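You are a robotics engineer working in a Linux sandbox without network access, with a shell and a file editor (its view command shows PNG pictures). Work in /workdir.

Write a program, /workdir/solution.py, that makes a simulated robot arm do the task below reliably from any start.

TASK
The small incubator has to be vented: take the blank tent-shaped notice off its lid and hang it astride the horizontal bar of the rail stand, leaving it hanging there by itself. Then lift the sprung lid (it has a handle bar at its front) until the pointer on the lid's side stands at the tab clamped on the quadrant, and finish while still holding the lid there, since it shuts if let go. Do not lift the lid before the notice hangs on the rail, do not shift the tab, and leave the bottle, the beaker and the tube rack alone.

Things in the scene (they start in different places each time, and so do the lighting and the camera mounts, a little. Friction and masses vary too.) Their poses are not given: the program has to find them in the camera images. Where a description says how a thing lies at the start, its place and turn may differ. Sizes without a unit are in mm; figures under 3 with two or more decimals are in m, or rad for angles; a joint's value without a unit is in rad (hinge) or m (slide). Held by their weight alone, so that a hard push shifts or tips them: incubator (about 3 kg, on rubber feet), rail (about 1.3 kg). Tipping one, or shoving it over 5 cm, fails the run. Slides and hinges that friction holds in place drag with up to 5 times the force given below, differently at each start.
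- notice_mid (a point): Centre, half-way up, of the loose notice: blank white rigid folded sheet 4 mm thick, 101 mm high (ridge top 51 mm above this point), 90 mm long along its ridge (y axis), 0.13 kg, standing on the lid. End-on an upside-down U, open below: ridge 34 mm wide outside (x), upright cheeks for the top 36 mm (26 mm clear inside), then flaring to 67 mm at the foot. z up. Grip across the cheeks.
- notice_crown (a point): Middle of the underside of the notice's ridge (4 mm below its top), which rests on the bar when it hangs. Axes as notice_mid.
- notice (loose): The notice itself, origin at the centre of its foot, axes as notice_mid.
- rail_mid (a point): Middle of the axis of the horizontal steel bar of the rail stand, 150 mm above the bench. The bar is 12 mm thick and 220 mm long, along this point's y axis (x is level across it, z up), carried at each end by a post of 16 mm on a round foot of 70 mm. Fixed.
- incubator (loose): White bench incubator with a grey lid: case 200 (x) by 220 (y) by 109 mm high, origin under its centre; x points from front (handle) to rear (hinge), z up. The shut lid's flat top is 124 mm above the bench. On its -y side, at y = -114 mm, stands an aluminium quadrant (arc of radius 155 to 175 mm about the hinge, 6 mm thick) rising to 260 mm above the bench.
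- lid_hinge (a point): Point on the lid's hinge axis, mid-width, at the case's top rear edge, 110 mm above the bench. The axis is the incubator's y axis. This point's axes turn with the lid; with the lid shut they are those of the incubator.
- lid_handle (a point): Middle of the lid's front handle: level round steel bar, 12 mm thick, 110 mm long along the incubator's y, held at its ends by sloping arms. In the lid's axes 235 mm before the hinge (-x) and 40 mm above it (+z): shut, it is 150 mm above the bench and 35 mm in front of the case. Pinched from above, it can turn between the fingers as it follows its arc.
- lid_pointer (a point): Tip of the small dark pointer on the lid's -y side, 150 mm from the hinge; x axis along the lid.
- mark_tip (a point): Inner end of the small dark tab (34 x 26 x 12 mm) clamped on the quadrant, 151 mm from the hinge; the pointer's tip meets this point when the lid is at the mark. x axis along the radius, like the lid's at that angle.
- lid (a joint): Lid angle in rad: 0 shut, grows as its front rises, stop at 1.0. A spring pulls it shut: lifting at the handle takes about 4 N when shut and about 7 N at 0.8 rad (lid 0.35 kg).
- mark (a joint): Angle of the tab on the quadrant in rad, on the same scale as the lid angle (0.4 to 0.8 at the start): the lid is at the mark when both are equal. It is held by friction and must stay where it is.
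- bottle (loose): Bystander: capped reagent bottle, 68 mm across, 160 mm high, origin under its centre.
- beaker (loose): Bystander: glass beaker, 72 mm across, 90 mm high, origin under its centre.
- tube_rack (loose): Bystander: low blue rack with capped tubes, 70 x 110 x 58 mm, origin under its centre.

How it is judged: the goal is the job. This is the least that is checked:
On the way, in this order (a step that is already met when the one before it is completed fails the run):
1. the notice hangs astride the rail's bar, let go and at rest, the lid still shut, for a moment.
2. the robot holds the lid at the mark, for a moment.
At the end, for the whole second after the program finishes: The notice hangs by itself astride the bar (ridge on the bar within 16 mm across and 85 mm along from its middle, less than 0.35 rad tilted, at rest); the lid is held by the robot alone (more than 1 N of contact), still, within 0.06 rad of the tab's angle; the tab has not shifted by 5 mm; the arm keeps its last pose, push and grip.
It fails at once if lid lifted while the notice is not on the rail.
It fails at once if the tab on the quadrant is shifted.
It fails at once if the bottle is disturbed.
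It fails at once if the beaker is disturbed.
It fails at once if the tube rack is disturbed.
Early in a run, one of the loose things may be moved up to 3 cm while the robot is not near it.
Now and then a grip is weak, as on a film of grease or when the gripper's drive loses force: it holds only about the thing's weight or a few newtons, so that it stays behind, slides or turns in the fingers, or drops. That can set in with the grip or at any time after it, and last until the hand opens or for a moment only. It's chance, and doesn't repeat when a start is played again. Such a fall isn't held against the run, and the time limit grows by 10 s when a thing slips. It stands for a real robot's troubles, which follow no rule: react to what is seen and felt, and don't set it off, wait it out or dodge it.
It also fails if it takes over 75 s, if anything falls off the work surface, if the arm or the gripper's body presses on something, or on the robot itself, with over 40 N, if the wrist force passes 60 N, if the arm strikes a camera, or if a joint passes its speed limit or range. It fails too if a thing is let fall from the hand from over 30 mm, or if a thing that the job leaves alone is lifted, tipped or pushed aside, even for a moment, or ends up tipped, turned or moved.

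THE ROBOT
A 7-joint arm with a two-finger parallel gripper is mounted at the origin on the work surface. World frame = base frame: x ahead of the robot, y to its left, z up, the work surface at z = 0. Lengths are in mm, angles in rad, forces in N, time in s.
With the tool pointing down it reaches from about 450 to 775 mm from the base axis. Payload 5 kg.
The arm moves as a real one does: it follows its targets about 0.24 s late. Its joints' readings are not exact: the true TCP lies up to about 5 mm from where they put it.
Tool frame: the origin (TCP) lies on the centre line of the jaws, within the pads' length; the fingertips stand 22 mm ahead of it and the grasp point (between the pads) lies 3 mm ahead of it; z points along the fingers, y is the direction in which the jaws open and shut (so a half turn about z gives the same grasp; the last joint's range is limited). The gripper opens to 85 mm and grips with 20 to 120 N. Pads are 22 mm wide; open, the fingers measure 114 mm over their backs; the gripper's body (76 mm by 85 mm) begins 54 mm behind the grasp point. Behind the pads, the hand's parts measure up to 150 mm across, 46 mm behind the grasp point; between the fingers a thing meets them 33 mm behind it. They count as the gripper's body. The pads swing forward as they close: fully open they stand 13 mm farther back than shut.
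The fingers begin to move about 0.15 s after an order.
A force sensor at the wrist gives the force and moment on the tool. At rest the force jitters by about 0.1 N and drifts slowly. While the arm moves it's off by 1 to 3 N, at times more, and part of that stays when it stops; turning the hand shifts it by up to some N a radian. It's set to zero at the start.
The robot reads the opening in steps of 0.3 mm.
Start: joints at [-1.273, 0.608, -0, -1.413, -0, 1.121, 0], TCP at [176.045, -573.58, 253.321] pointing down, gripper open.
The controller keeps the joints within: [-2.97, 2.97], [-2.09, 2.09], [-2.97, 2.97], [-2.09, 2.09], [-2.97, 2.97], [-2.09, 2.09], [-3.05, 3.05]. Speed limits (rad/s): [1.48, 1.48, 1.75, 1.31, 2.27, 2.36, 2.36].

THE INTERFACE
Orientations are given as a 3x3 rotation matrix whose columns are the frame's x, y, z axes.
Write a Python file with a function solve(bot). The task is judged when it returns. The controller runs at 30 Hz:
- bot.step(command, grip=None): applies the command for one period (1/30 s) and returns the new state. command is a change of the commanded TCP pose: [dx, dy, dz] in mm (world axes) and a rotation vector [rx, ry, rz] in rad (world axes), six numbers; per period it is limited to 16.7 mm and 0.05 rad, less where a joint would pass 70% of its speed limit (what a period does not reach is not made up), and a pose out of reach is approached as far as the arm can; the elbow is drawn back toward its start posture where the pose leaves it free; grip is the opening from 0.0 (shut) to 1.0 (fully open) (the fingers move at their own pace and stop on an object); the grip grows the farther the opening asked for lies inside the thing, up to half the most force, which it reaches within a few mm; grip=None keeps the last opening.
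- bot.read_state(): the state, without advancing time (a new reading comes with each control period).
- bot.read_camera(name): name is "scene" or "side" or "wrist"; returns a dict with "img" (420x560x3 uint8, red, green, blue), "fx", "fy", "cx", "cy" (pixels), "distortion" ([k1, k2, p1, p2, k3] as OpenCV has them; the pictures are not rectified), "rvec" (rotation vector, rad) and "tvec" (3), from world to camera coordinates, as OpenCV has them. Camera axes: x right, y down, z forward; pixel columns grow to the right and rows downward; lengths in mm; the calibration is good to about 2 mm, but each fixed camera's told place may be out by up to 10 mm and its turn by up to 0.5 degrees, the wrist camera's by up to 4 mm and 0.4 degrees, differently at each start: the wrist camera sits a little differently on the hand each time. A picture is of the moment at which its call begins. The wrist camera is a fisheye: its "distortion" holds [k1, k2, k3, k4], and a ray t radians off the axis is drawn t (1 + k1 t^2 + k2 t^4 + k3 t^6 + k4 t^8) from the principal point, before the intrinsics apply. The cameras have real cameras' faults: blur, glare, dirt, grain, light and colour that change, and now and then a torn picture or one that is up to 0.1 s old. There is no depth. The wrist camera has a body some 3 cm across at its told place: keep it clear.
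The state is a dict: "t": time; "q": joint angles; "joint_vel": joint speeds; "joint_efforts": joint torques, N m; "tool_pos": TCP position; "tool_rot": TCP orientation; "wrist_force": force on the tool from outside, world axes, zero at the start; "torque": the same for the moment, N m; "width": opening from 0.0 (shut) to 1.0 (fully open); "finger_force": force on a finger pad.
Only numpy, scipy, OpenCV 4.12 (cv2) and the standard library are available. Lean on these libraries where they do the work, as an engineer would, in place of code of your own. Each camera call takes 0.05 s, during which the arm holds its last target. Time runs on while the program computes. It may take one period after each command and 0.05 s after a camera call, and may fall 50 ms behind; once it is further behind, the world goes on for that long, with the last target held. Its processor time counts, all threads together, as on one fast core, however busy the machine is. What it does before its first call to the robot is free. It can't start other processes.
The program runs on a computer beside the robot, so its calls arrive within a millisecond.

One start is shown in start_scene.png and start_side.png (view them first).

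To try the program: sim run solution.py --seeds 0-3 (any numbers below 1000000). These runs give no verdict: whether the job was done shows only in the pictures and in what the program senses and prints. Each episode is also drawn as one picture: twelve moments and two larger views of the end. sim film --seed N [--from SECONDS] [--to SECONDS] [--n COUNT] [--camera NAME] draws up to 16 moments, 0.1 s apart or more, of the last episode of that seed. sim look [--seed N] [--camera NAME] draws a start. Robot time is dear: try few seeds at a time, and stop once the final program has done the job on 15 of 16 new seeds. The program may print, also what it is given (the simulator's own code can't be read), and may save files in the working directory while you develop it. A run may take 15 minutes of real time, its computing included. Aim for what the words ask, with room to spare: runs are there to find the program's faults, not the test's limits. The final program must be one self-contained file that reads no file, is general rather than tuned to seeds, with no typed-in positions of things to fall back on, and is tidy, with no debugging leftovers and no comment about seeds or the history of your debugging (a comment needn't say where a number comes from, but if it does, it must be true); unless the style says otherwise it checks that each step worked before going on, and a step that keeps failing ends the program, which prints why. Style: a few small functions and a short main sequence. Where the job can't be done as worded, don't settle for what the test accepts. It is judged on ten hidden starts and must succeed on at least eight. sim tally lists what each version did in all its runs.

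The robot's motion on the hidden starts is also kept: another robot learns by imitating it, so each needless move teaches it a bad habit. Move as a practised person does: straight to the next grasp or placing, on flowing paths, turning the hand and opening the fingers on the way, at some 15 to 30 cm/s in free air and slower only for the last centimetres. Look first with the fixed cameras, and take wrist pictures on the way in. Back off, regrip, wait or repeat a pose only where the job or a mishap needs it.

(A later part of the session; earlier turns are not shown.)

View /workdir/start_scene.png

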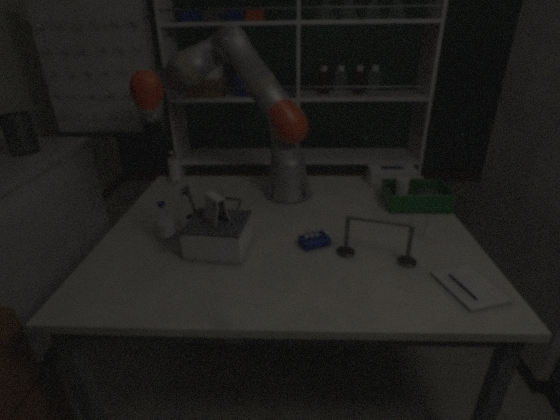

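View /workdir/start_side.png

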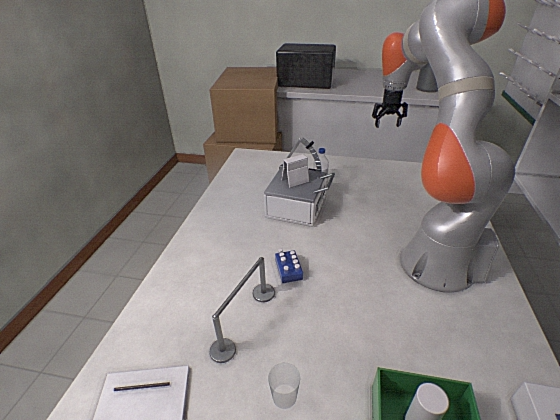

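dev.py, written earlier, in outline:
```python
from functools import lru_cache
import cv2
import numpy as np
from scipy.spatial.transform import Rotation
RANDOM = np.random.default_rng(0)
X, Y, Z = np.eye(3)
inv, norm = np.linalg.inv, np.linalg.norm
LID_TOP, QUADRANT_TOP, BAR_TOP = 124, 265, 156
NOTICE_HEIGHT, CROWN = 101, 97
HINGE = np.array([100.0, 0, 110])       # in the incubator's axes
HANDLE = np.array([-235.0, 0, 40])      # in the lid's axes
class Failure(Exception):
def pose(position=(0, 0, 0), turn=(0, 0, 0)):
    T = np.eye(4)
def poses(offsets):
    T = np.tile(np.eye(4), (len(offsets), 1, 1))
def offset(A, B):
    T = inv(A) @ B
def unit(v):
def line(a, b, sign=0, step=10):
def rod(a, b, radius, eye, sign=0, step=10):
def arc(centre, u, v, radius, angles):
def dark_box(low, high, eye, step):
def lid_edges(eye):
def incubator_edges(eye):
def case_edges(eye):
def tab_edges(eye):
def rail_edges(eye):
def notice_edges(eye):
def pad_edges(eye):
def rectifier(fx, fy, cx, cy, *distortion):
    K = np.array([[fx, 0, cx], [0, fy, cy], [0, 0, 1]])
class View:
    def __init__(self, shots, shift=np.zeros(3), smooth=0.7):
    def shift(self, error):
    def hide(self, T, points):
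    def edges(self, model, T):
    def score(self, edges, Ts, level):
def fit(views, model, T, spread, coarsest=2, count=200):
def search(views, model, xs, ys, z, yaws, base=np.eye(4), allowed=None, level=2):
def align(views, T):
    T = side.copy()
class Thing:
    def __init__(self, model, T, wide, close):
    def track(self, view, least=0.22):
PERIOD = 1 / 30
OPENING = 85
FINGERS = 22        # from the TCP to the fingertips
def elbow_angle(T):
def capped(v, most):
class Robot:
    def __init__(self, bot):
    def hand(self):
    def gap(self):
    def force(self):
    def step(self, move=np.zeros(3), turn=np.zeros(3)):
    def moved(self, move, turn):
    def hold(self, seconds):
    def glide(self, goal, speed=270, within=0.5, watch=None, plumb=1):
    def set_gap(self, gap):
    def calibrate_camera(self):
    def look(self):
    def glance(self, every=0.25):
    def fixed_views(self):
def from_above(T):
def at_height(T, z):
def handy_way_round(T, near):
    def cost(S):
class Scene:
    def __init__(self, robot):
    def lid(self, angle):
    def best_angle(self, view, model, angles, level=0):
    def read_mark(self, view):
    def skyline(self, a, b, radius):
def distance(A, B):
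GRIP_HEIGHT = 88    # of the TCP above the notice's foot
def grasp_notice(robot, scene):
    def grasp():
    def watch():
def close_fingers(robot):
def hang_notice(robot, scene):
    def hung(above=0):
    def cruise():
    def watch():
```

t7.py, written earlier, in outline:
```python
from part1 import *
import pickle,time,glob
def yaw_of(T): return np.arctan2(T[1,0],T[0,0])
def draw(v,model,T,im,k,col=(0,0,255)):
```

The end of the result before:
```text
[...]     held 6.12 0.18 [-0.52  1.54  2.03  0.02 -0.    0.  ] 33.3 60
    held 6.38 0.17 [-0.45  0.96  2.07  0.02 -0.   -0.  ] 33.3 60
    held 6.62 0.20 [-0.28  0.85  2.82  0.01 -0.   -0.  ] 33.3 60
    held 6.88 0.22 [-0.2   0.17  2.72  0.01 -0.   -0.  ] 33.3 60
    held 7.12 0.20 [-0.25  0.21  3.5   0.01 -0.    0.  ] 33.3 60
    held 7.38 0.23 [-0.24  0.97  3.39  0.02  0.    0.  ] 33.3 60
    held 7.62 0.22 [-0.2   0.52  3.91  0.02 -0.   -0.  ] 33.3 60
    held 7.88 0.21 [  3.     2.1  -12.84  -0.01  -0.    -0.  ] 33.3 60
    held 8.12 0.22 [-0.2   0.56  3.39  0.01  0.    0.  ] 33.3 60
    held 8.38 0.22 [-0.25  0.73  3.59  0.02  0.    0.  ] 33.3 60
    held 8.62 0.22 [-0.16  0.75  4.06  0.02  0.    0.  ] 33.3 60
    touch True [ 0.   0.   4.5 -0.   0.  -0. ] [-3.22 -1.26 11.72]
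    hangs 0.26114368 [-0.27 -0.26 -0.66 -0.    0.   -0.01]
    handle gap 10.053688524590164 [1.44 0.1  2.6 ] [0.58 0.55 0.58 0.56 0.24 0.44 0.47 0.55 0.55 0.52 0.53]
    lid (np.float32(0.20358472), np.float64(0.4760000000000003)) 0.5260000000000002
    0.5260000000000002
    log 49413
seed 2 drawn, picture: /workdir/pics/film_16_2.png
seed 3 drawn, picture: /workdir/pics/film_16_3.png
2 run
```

View /workdir/pics/film_16_2.png

```bash
cd /workdir; cat > show.py <<'E'
import sys,pickle,importlib
from dev import *
import dev
from t7 import draw,canvas
def load(k): return pickle.load(open('d/r%s.pkl'%k,'rb'))
def sheet(d,ix,out='t.png',cols=4,k=1.5,crop=(200,520,130,460)):
    T=[]
    for i in ix:
        n,s,c=d['pics'][i];v=View([c]);v.grey=v.grey**.7;im=canvas(v,k)
        best={}
        for j,m,sc,P,PP,eye in d['fits']:
            if j==i%len(d['pics']) and sc>best.get(m,(-1,))[0]: best[m]=(sc,P,PP,eye)
        for (m,(sc,P,v.P,v.eye)),col in zip(best.items(),((0,0,255),(0,170,0),(255,0,0))): draw(v,getattr(dev,m),P,im,k,col)
        im=im[int(crop[2]*k):int(crop[3]*k),int(crop[0]*k):int(crop[1]*k)].copy()
        cv2.putText(im,f"{i} t{s['t']:.2f} "+' '.join(f"{m[:3]}{b[0]:.2f}" for m,b in best.items()),(5,15),0,.5,(0,255,255),1);T.append(im)
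    T=[cv2.resize(t,T[0].shape[1::-1]) for t in T]
    while len(T)%cols:T.append(T[0]*0)
    cv2.imwrite(out,np.vstack([np.hstack(T[i:i+cols]) for i in range(0,len(T),cols)]))
def trace(d,t0,t1,n=2):
    np.set_printoptions(precision=1,suppress=True,linewidth=170)
    for s,c,g in d['log'][::n]:
        if t0<=s['t']<=t1: print(f"{s['t']:.2f}",s['tool_pos'],c[:3]*30,s['wrist_force'],f"{s['width']*85:.1f} {s['finger_force']:.0f}")
E
python3 -c "
from show import *
d=load(48318);print([(i,round(p[1]['t'],1)) for i,p in enumerate(d['pics'])]);trace(d,5.8,7.2,3);trace(d,12.3,14.2);trace(d,17.5,30,3)
sheet(d,[14,20,28,32,35,36,37,-10,-6,-4,-3,-1])"
```

View /workdir/t.png

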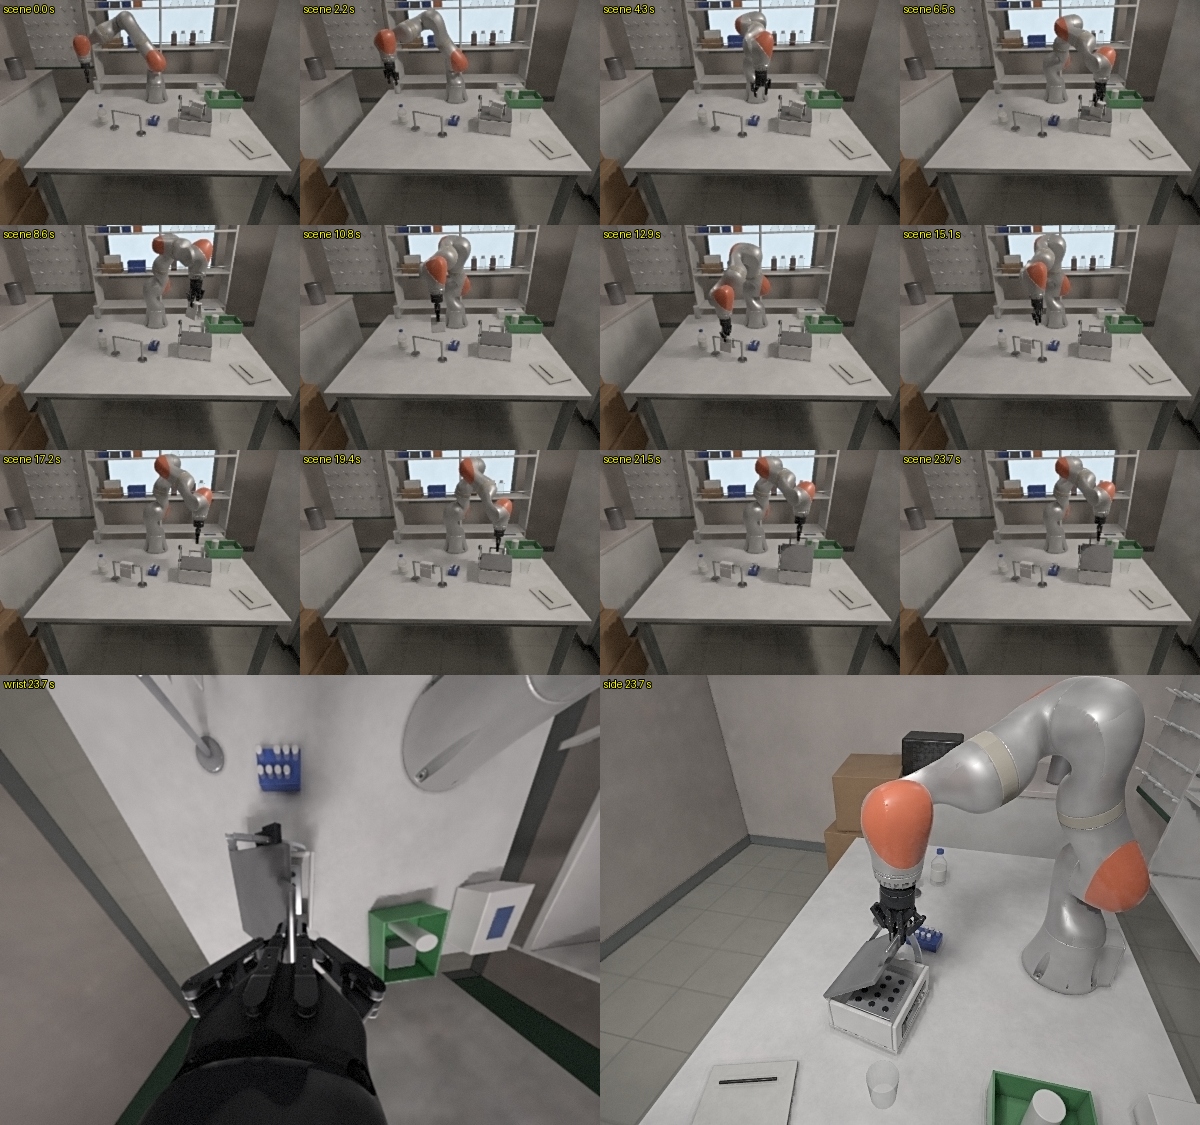

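```text
[(0, 0.0), (1, 0.0), (2, 0.0), (3, 0.0), (4, 0.0), (5, 0.0), (6, 4.4), (7, 4.6), (8, 4.9), (9, 5.1), (10, 5.4), (11, 5.6), (12, 5.9), (13, 6.9), (14, 7.2), (15, 7.4), (16, 7.7), (17, 7.9), (18, 8.2), (19, 8.4), (20, 8.7), (21, 8.9), (22, 9.2), (23, 9.4), (24, 9.7), (25, 9.9), (26, 10.2), (27, 10.4), (28, 10.7), (29, 10.9), (30, 11.2), (31, 11.4), (32, 11.7), (33, 11.9), (34, 14.3), (35, 16.2), (36, 16.5), (37, 16.7), (38, 17.0), (39, 17.2), (40, 17.5), (41, 21.3), (42, 21.9), (43, 21.9)]
5.86 [560.2 297.7 273.6] [  -1.7    2.3 -150. ] [-1.4 -0.4  0.6] 66.0 0
6.01 [558.8 299.6 255.7] [ -12.5   -7.8 -116. ] [-1.   1.1 -0.3] 66.0 0
6.11 [557.8 299.8 244.6] [  1.1   0.7 -80. ] [-1.   1.  -0.1] 66.0 0
6.21 [557.  299.7 234.3] [ -0.  -0. -80.] [-1.2  1.2 -0.5] 66.0 0
6.31 [556.6 299.6 225.2] [  0.    0.  -14.1] [-0.6  1.4 -0.8] 66.0 0
6.41 [556.4 299.5 218.2] [0. 0. 0.] [-1.1  0.8 -0.9] 66.0 0
6.51 [556.2 299.5 214.2] [0. 0. 0.] [-1.   0.6 -0.2] 66.0 0
6.61 [556.2 299.4 212.1] [0. 0. 0.] [-1.   0.8 -0.8] 60.3 0
6.71 [556.1 299.5 211.2] [0. 0. 0.] [-0.4  1.  -0.6] 45.6 0
6.81 [556.2 299.4 210.9] [0. 0. 0.] [-0.1 -0.2  5.3] 33.3 60
6.91 [556.3 299.4 210.8] [0. 0. 0.] [-1.3  0.3  6.5] 33.3 60
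7.06 [556.3 299.4 210.9] [  0.   0. 100.] [-0.9  0.3  3.9] 33.3 60
7.16 [556.1 299.3 212.8] [  0.   0. 200.] [-0.2  1.  -1.9] 33.3 60
12.32 [ 584.1 -190.3  177.3] [  0.   0. -70.] [-0.1 -0.5 -1.3] 33.3 60
12.39 [ 584.  -190.4  171.2] [ -0.  -0. -70.] [-0.3 -0.3 -1.1] 33.3 60
12.46 [ 584.  -190.4  165.7] [0. 0. 0.] [-0.  -1.2 -1. ] 33.3 60
12.53 [ 583.9 -190.4  160.9] [0. 0. 0.] [ 0.  -1.5 -2.2] 33.3 60
12.59 [ 583.9 -190.4  157.3] [0. 0. 0.] [-0.6 -1.3 -2.4] 33.3 60
12.66 [ 583.9 -190.4  155.1] [ -0.  -0. -12.] [-0.1 -1.  -1.1] 33.3 60
12.72 [ 583.9 -190.4  153.6] [ -0.  -0. -12.] [ 0.3 -1.  -0.8] 33.3 60
12.79 [ 583.9 -190.4  152.5] [ -0.  -0. -12.] [-0.3 -0.2 -1. ] 33.3 60
12.86 [ 583.9 -190.4  151.6] [ -0.  -0. -12.] [-0.6 -0.2 -0.8] 33.3 60
12.93 [ 583.9 -190.3  150.8] [ -0.  -0. -12.] [-0.7 -0.7 -1.1] 33.3 60
12.99 [ 583.9 -190.4  149.9] [ -0.  -0. -12.] [-0.3 -0.7 -0.9] 33.3 60
13.06 [ 583.9 -190.4  149.1] [ -0.  -0. -12.] [-0.  -0.6 -1.2] 33.3 60
13.12 [ 583.9 -190.4  148.3] [ -0.  -0. -12.] [-0.3 -0.5 -0.8] 33.3 60
13.19 [ 583.9 -190.3  147.5] [ -0.  -0. -12.] [-0.3 -1.  -1.3] 33.3 60
13.26 [ 583.9 -190.4  146.7] [ -0.  -0. -12.] [-0.5  0.2 -0.8] 33.3 60
13.32 [ 583.9 -190.4  145.9] [ -0.  -0. -12.] [-0.2 -0.3 -1.2] 33.3 60
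13.39 [ 583.9 -190.4  145.2] [ -0.  -0. -12.] [-3.8  0.6 16. ] 33.3 62
13.46 [ 584.1 -190.4  145. ] [-0.5 -0.4 31.3] [-8.2  1.8 34.3] 33.3 64
13.53 [ 584.2 -190.5  145. ] [-0.1 -0.1  7.8] [-9.   2.4 37.1] 33.3 64
13.59 [ 584.2 -190.5  145.1] [0. 0. 0.] [-8.1  1.9 29.4] 33.3 64
13.66 [ 584.1 -190.4  145.1] [0. 0. 0.] [-6.4  2.  22.9] 33.3 63
13.72 [ 584.  -190.4  144.8] [0. 0. 0.] [-0.8 -0.7 -0.6] 38.9 0
13.79 [ 583.9 -190.4  144.7] [0. 0. 0.] [-0.4 -0.8 -0.2] 48.7 0
13.86 [ 583.9 -190.4  144.8] [0. 0. 0.] [-0.2 -0.8 -0.2] 58.5 0
13.93 [ 583.9 -190.4  144.8] [0. 0. 0.] [-0.1 -0.5 -0.2] 60.1 0
13.99 [ 583.9 -190.4  144.9] [0. 0. 0.] [-0.2 -0.6 -0.2] 60.1 0
14.06 [ 583.9 -190.4  145. ] [ 0.   0.  66.7] [-0.2 -0.7 -0.3] 60.1 0
14.12 [ 583.8 -190.4  145.3] [  0.    0.  133.3] [-0.  -0.5 -1. ] 60.1 0
14.19 [ 583.8 -190.4  147.2] [  0.   0. 200.] [-0.5 -0.7 -0.7] 60.1 0
17.61 [389.4 323.8 199.7] [  -1.2    2.1 -150. ] [ 0.6 -0.7  1.5] 37.9 0
17.71 [388.6 324.6 188.2] [ -0.    0.  -83.3] [-0.4 -1.6 -0.5] 37.9 0
17.81 [388.  325.  176.1] [  0.  -0. -80.] [ 0.2  0.  -0.1] 37.9 0
17.91 [387.8 325.3 165.7] [  0.   -0.  -71.1] [-0.6 -1.2  0.4] 37.9 0
18.01 [387.6 325.3 156.6] [ -0.    0.  -10.1] [-0.6 -1.1  0.2] 37.9 0
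18.11 [387.5 325.3 149.9] [0. 0. 0.] [-0.1  0.1 -0.5] 37.9 0
18.21 [387.4 325.3 146.2] [0. 0. 0.] [ 0.2 -0.6 -0.2] 37.9 0
18.31 [387.4 325.2 144.5] [0. 0. 0.] [ 0.  -0.   0.1] 32.2 0
18.41 [387.4 325.3 143.6] [0. 0. 0.] [-0.2 -0.1  0.2] 17.3 0
18.51 [387.6 325.3 143.4] [0. 0. 0.] [ 1.7 -0.6  2.1] 10.3 58
18.61 [387.6 325.3 143.2] [ 0.5 -0.1 -7.3] [ 1.  -0.9  3.5] 10.3 58
18.71 [387.6 325.3 143.1] [ 3.3 -0.7 19.5] [ 0.8 -0.9  4.2] 10.3 59
18.81 [387.7 325.2 143.4] [ 6.5 -1.4 35.7] [ 1.1 -0.5  1.2] 10.3 58
18.91 [387.9 325.2 144.7] [10.3 -2.2 51.1] [ 2.2  0.7 -5.2] 10.3 58
19.01 [388.3 325.1 147.5] [14.9 -3.2 65.3] [ 1.1  1.  -5.9] 10.3 58
19.11 [389.2 324.8 151.6] [20.2 -4.3 77.9] [ 1.6  0.5 -5.3] 10.3 58
19.21 [390.4 324.6 157.2] [26.4 -5.7 88.5] [-0.2  1.1 -5.7] 10.3 58
19.31 [392.  324.3 164. ] [33.3 -7.1 97. ] [-1.1  1.4 -6.7] 10.3 58
19.41 [394.3 323.8 172. ] [ 40.5  -8.7 103.1] [-3.3  2.6 -8.3] 10.3 58
19.51 [397.1 323.2 181. ] [ 47.8 -10.2 106.6] [-6.1  2.2 -6.2] 10.3 58
19.61 [400.5 322.5 190.6] [ 54.7 -11.7 107.4] [-9.8  2.3 -3.9] 10.1 58
19.71 [404.7 321.6 200.8] [ 60.8 -13.  105.8] [-13.6   3.3  -1.4] 10.1 58
19.81 [409.7 320.7 211.3] [ 65.6 -14.1 101.8] [-11.9   3.7  -2.8] 10.1 58
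19.91 [415.3 319.4 221.7] [ 68.8 -14.7  95.7] [-15.2   3.7  -2.2] 10.1 58
20.01 [421.5 318.2 231.9] [ 69.9 -15.   88. ] [-13.8   1.6  -0.7] 10.1 58
20.11 [428.1 316.7 241.7] [ 68.9 -14.8  79. ] [-12.7   3.3  -0.7] 10.1 58
20.21 [434.8 315.3 250.9] [ 65.5 -14.   69. ] [-11.7   4.1  -0.7] 10.1 58
20.31 [441.6 313.9 259.2] [ 60.  -12.8  58.5] [-10.4   2.5  -0.3] 10.1 58
20.41 [448.2 312.4 266.7] [ 52.3 -11.2  47.8] [-11.8   3.2  -1.1] 10.1 58
20.51 [454.4 311.1 273.1] [42.7 -9.2 37. ] [-12.6   3.6  -0.8] 10.1 58
20.61 [459.9 310.  278.6] [31.7 -6.8 26.3] [-9.9  4.2 -0.6] 10.1 58
20.71 [464.6 308.9 283. ] [19.5 -4.2 15.7] [-10.    4.6  -0.6] 10.1 58
20.81 [468.2 308.1 286.2] [ 6.6 -1.4  5.2] [-13.1   4.4   2.1] 10.1 58
20.91 [470.8 307.6 288.5] [0. 0. 0.] [-10.9   4.1   0.9] 10.1 58
21.01 [472.3 307.2 289.7] [0. 0. 0.] [-10.2   4.8   0.6] 10.1 58
21.11 [473.  307.1 290.4] [0. 0. 0.] [-10.7   4.9   0.1] 10.1 58
21.21 [473.3 307.  290.7] [0. 0. 0.] [-11.    4.7   0.2] 10.1 58
21.31 [473.5 307.  290.8] [0. 0. 0.] [-10.9   5.   -0. ] 10.1 58
21.46 [473.6 307.  290.9] [0. 0. 0.] [-10.7   5.   -0.1] 10.1 58
21.56 [473.6 307.  290.9] [0. 0. 0.] [-10.8   5.   -0.2] 10.1 58
21.66 [473.6 307.  290.9] [0. 0. 0.] [-10.6   4.9  -0.1] 10.1 58
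21.76 [473.6 307.  290.9] [0. 0. 0.] [-10.6   5.   -0.1] 10.1 58
21.86 [473.6 307.  290.9] [0. 0. 0.] [-10.7   4.9   0. ] 10.1 58
22.06 [473.6 307.  290.9] [0. 0. 0.] [-10.6   4.7  -0.2] 10.1 58
22.16 [473.6 307.  290.9] [0. 0. 0.] [-10.8   4.6  -0.1] 10.1 58
22.26 [473.6 307.  290.9] [0. 0. 0.] [-10.7   4.7  -0. ] 10.1 58
22.36 [473.6 307.  290.9] [0. 0. 0.] [-10.7   4.7  -0. ] 10.1 58
```

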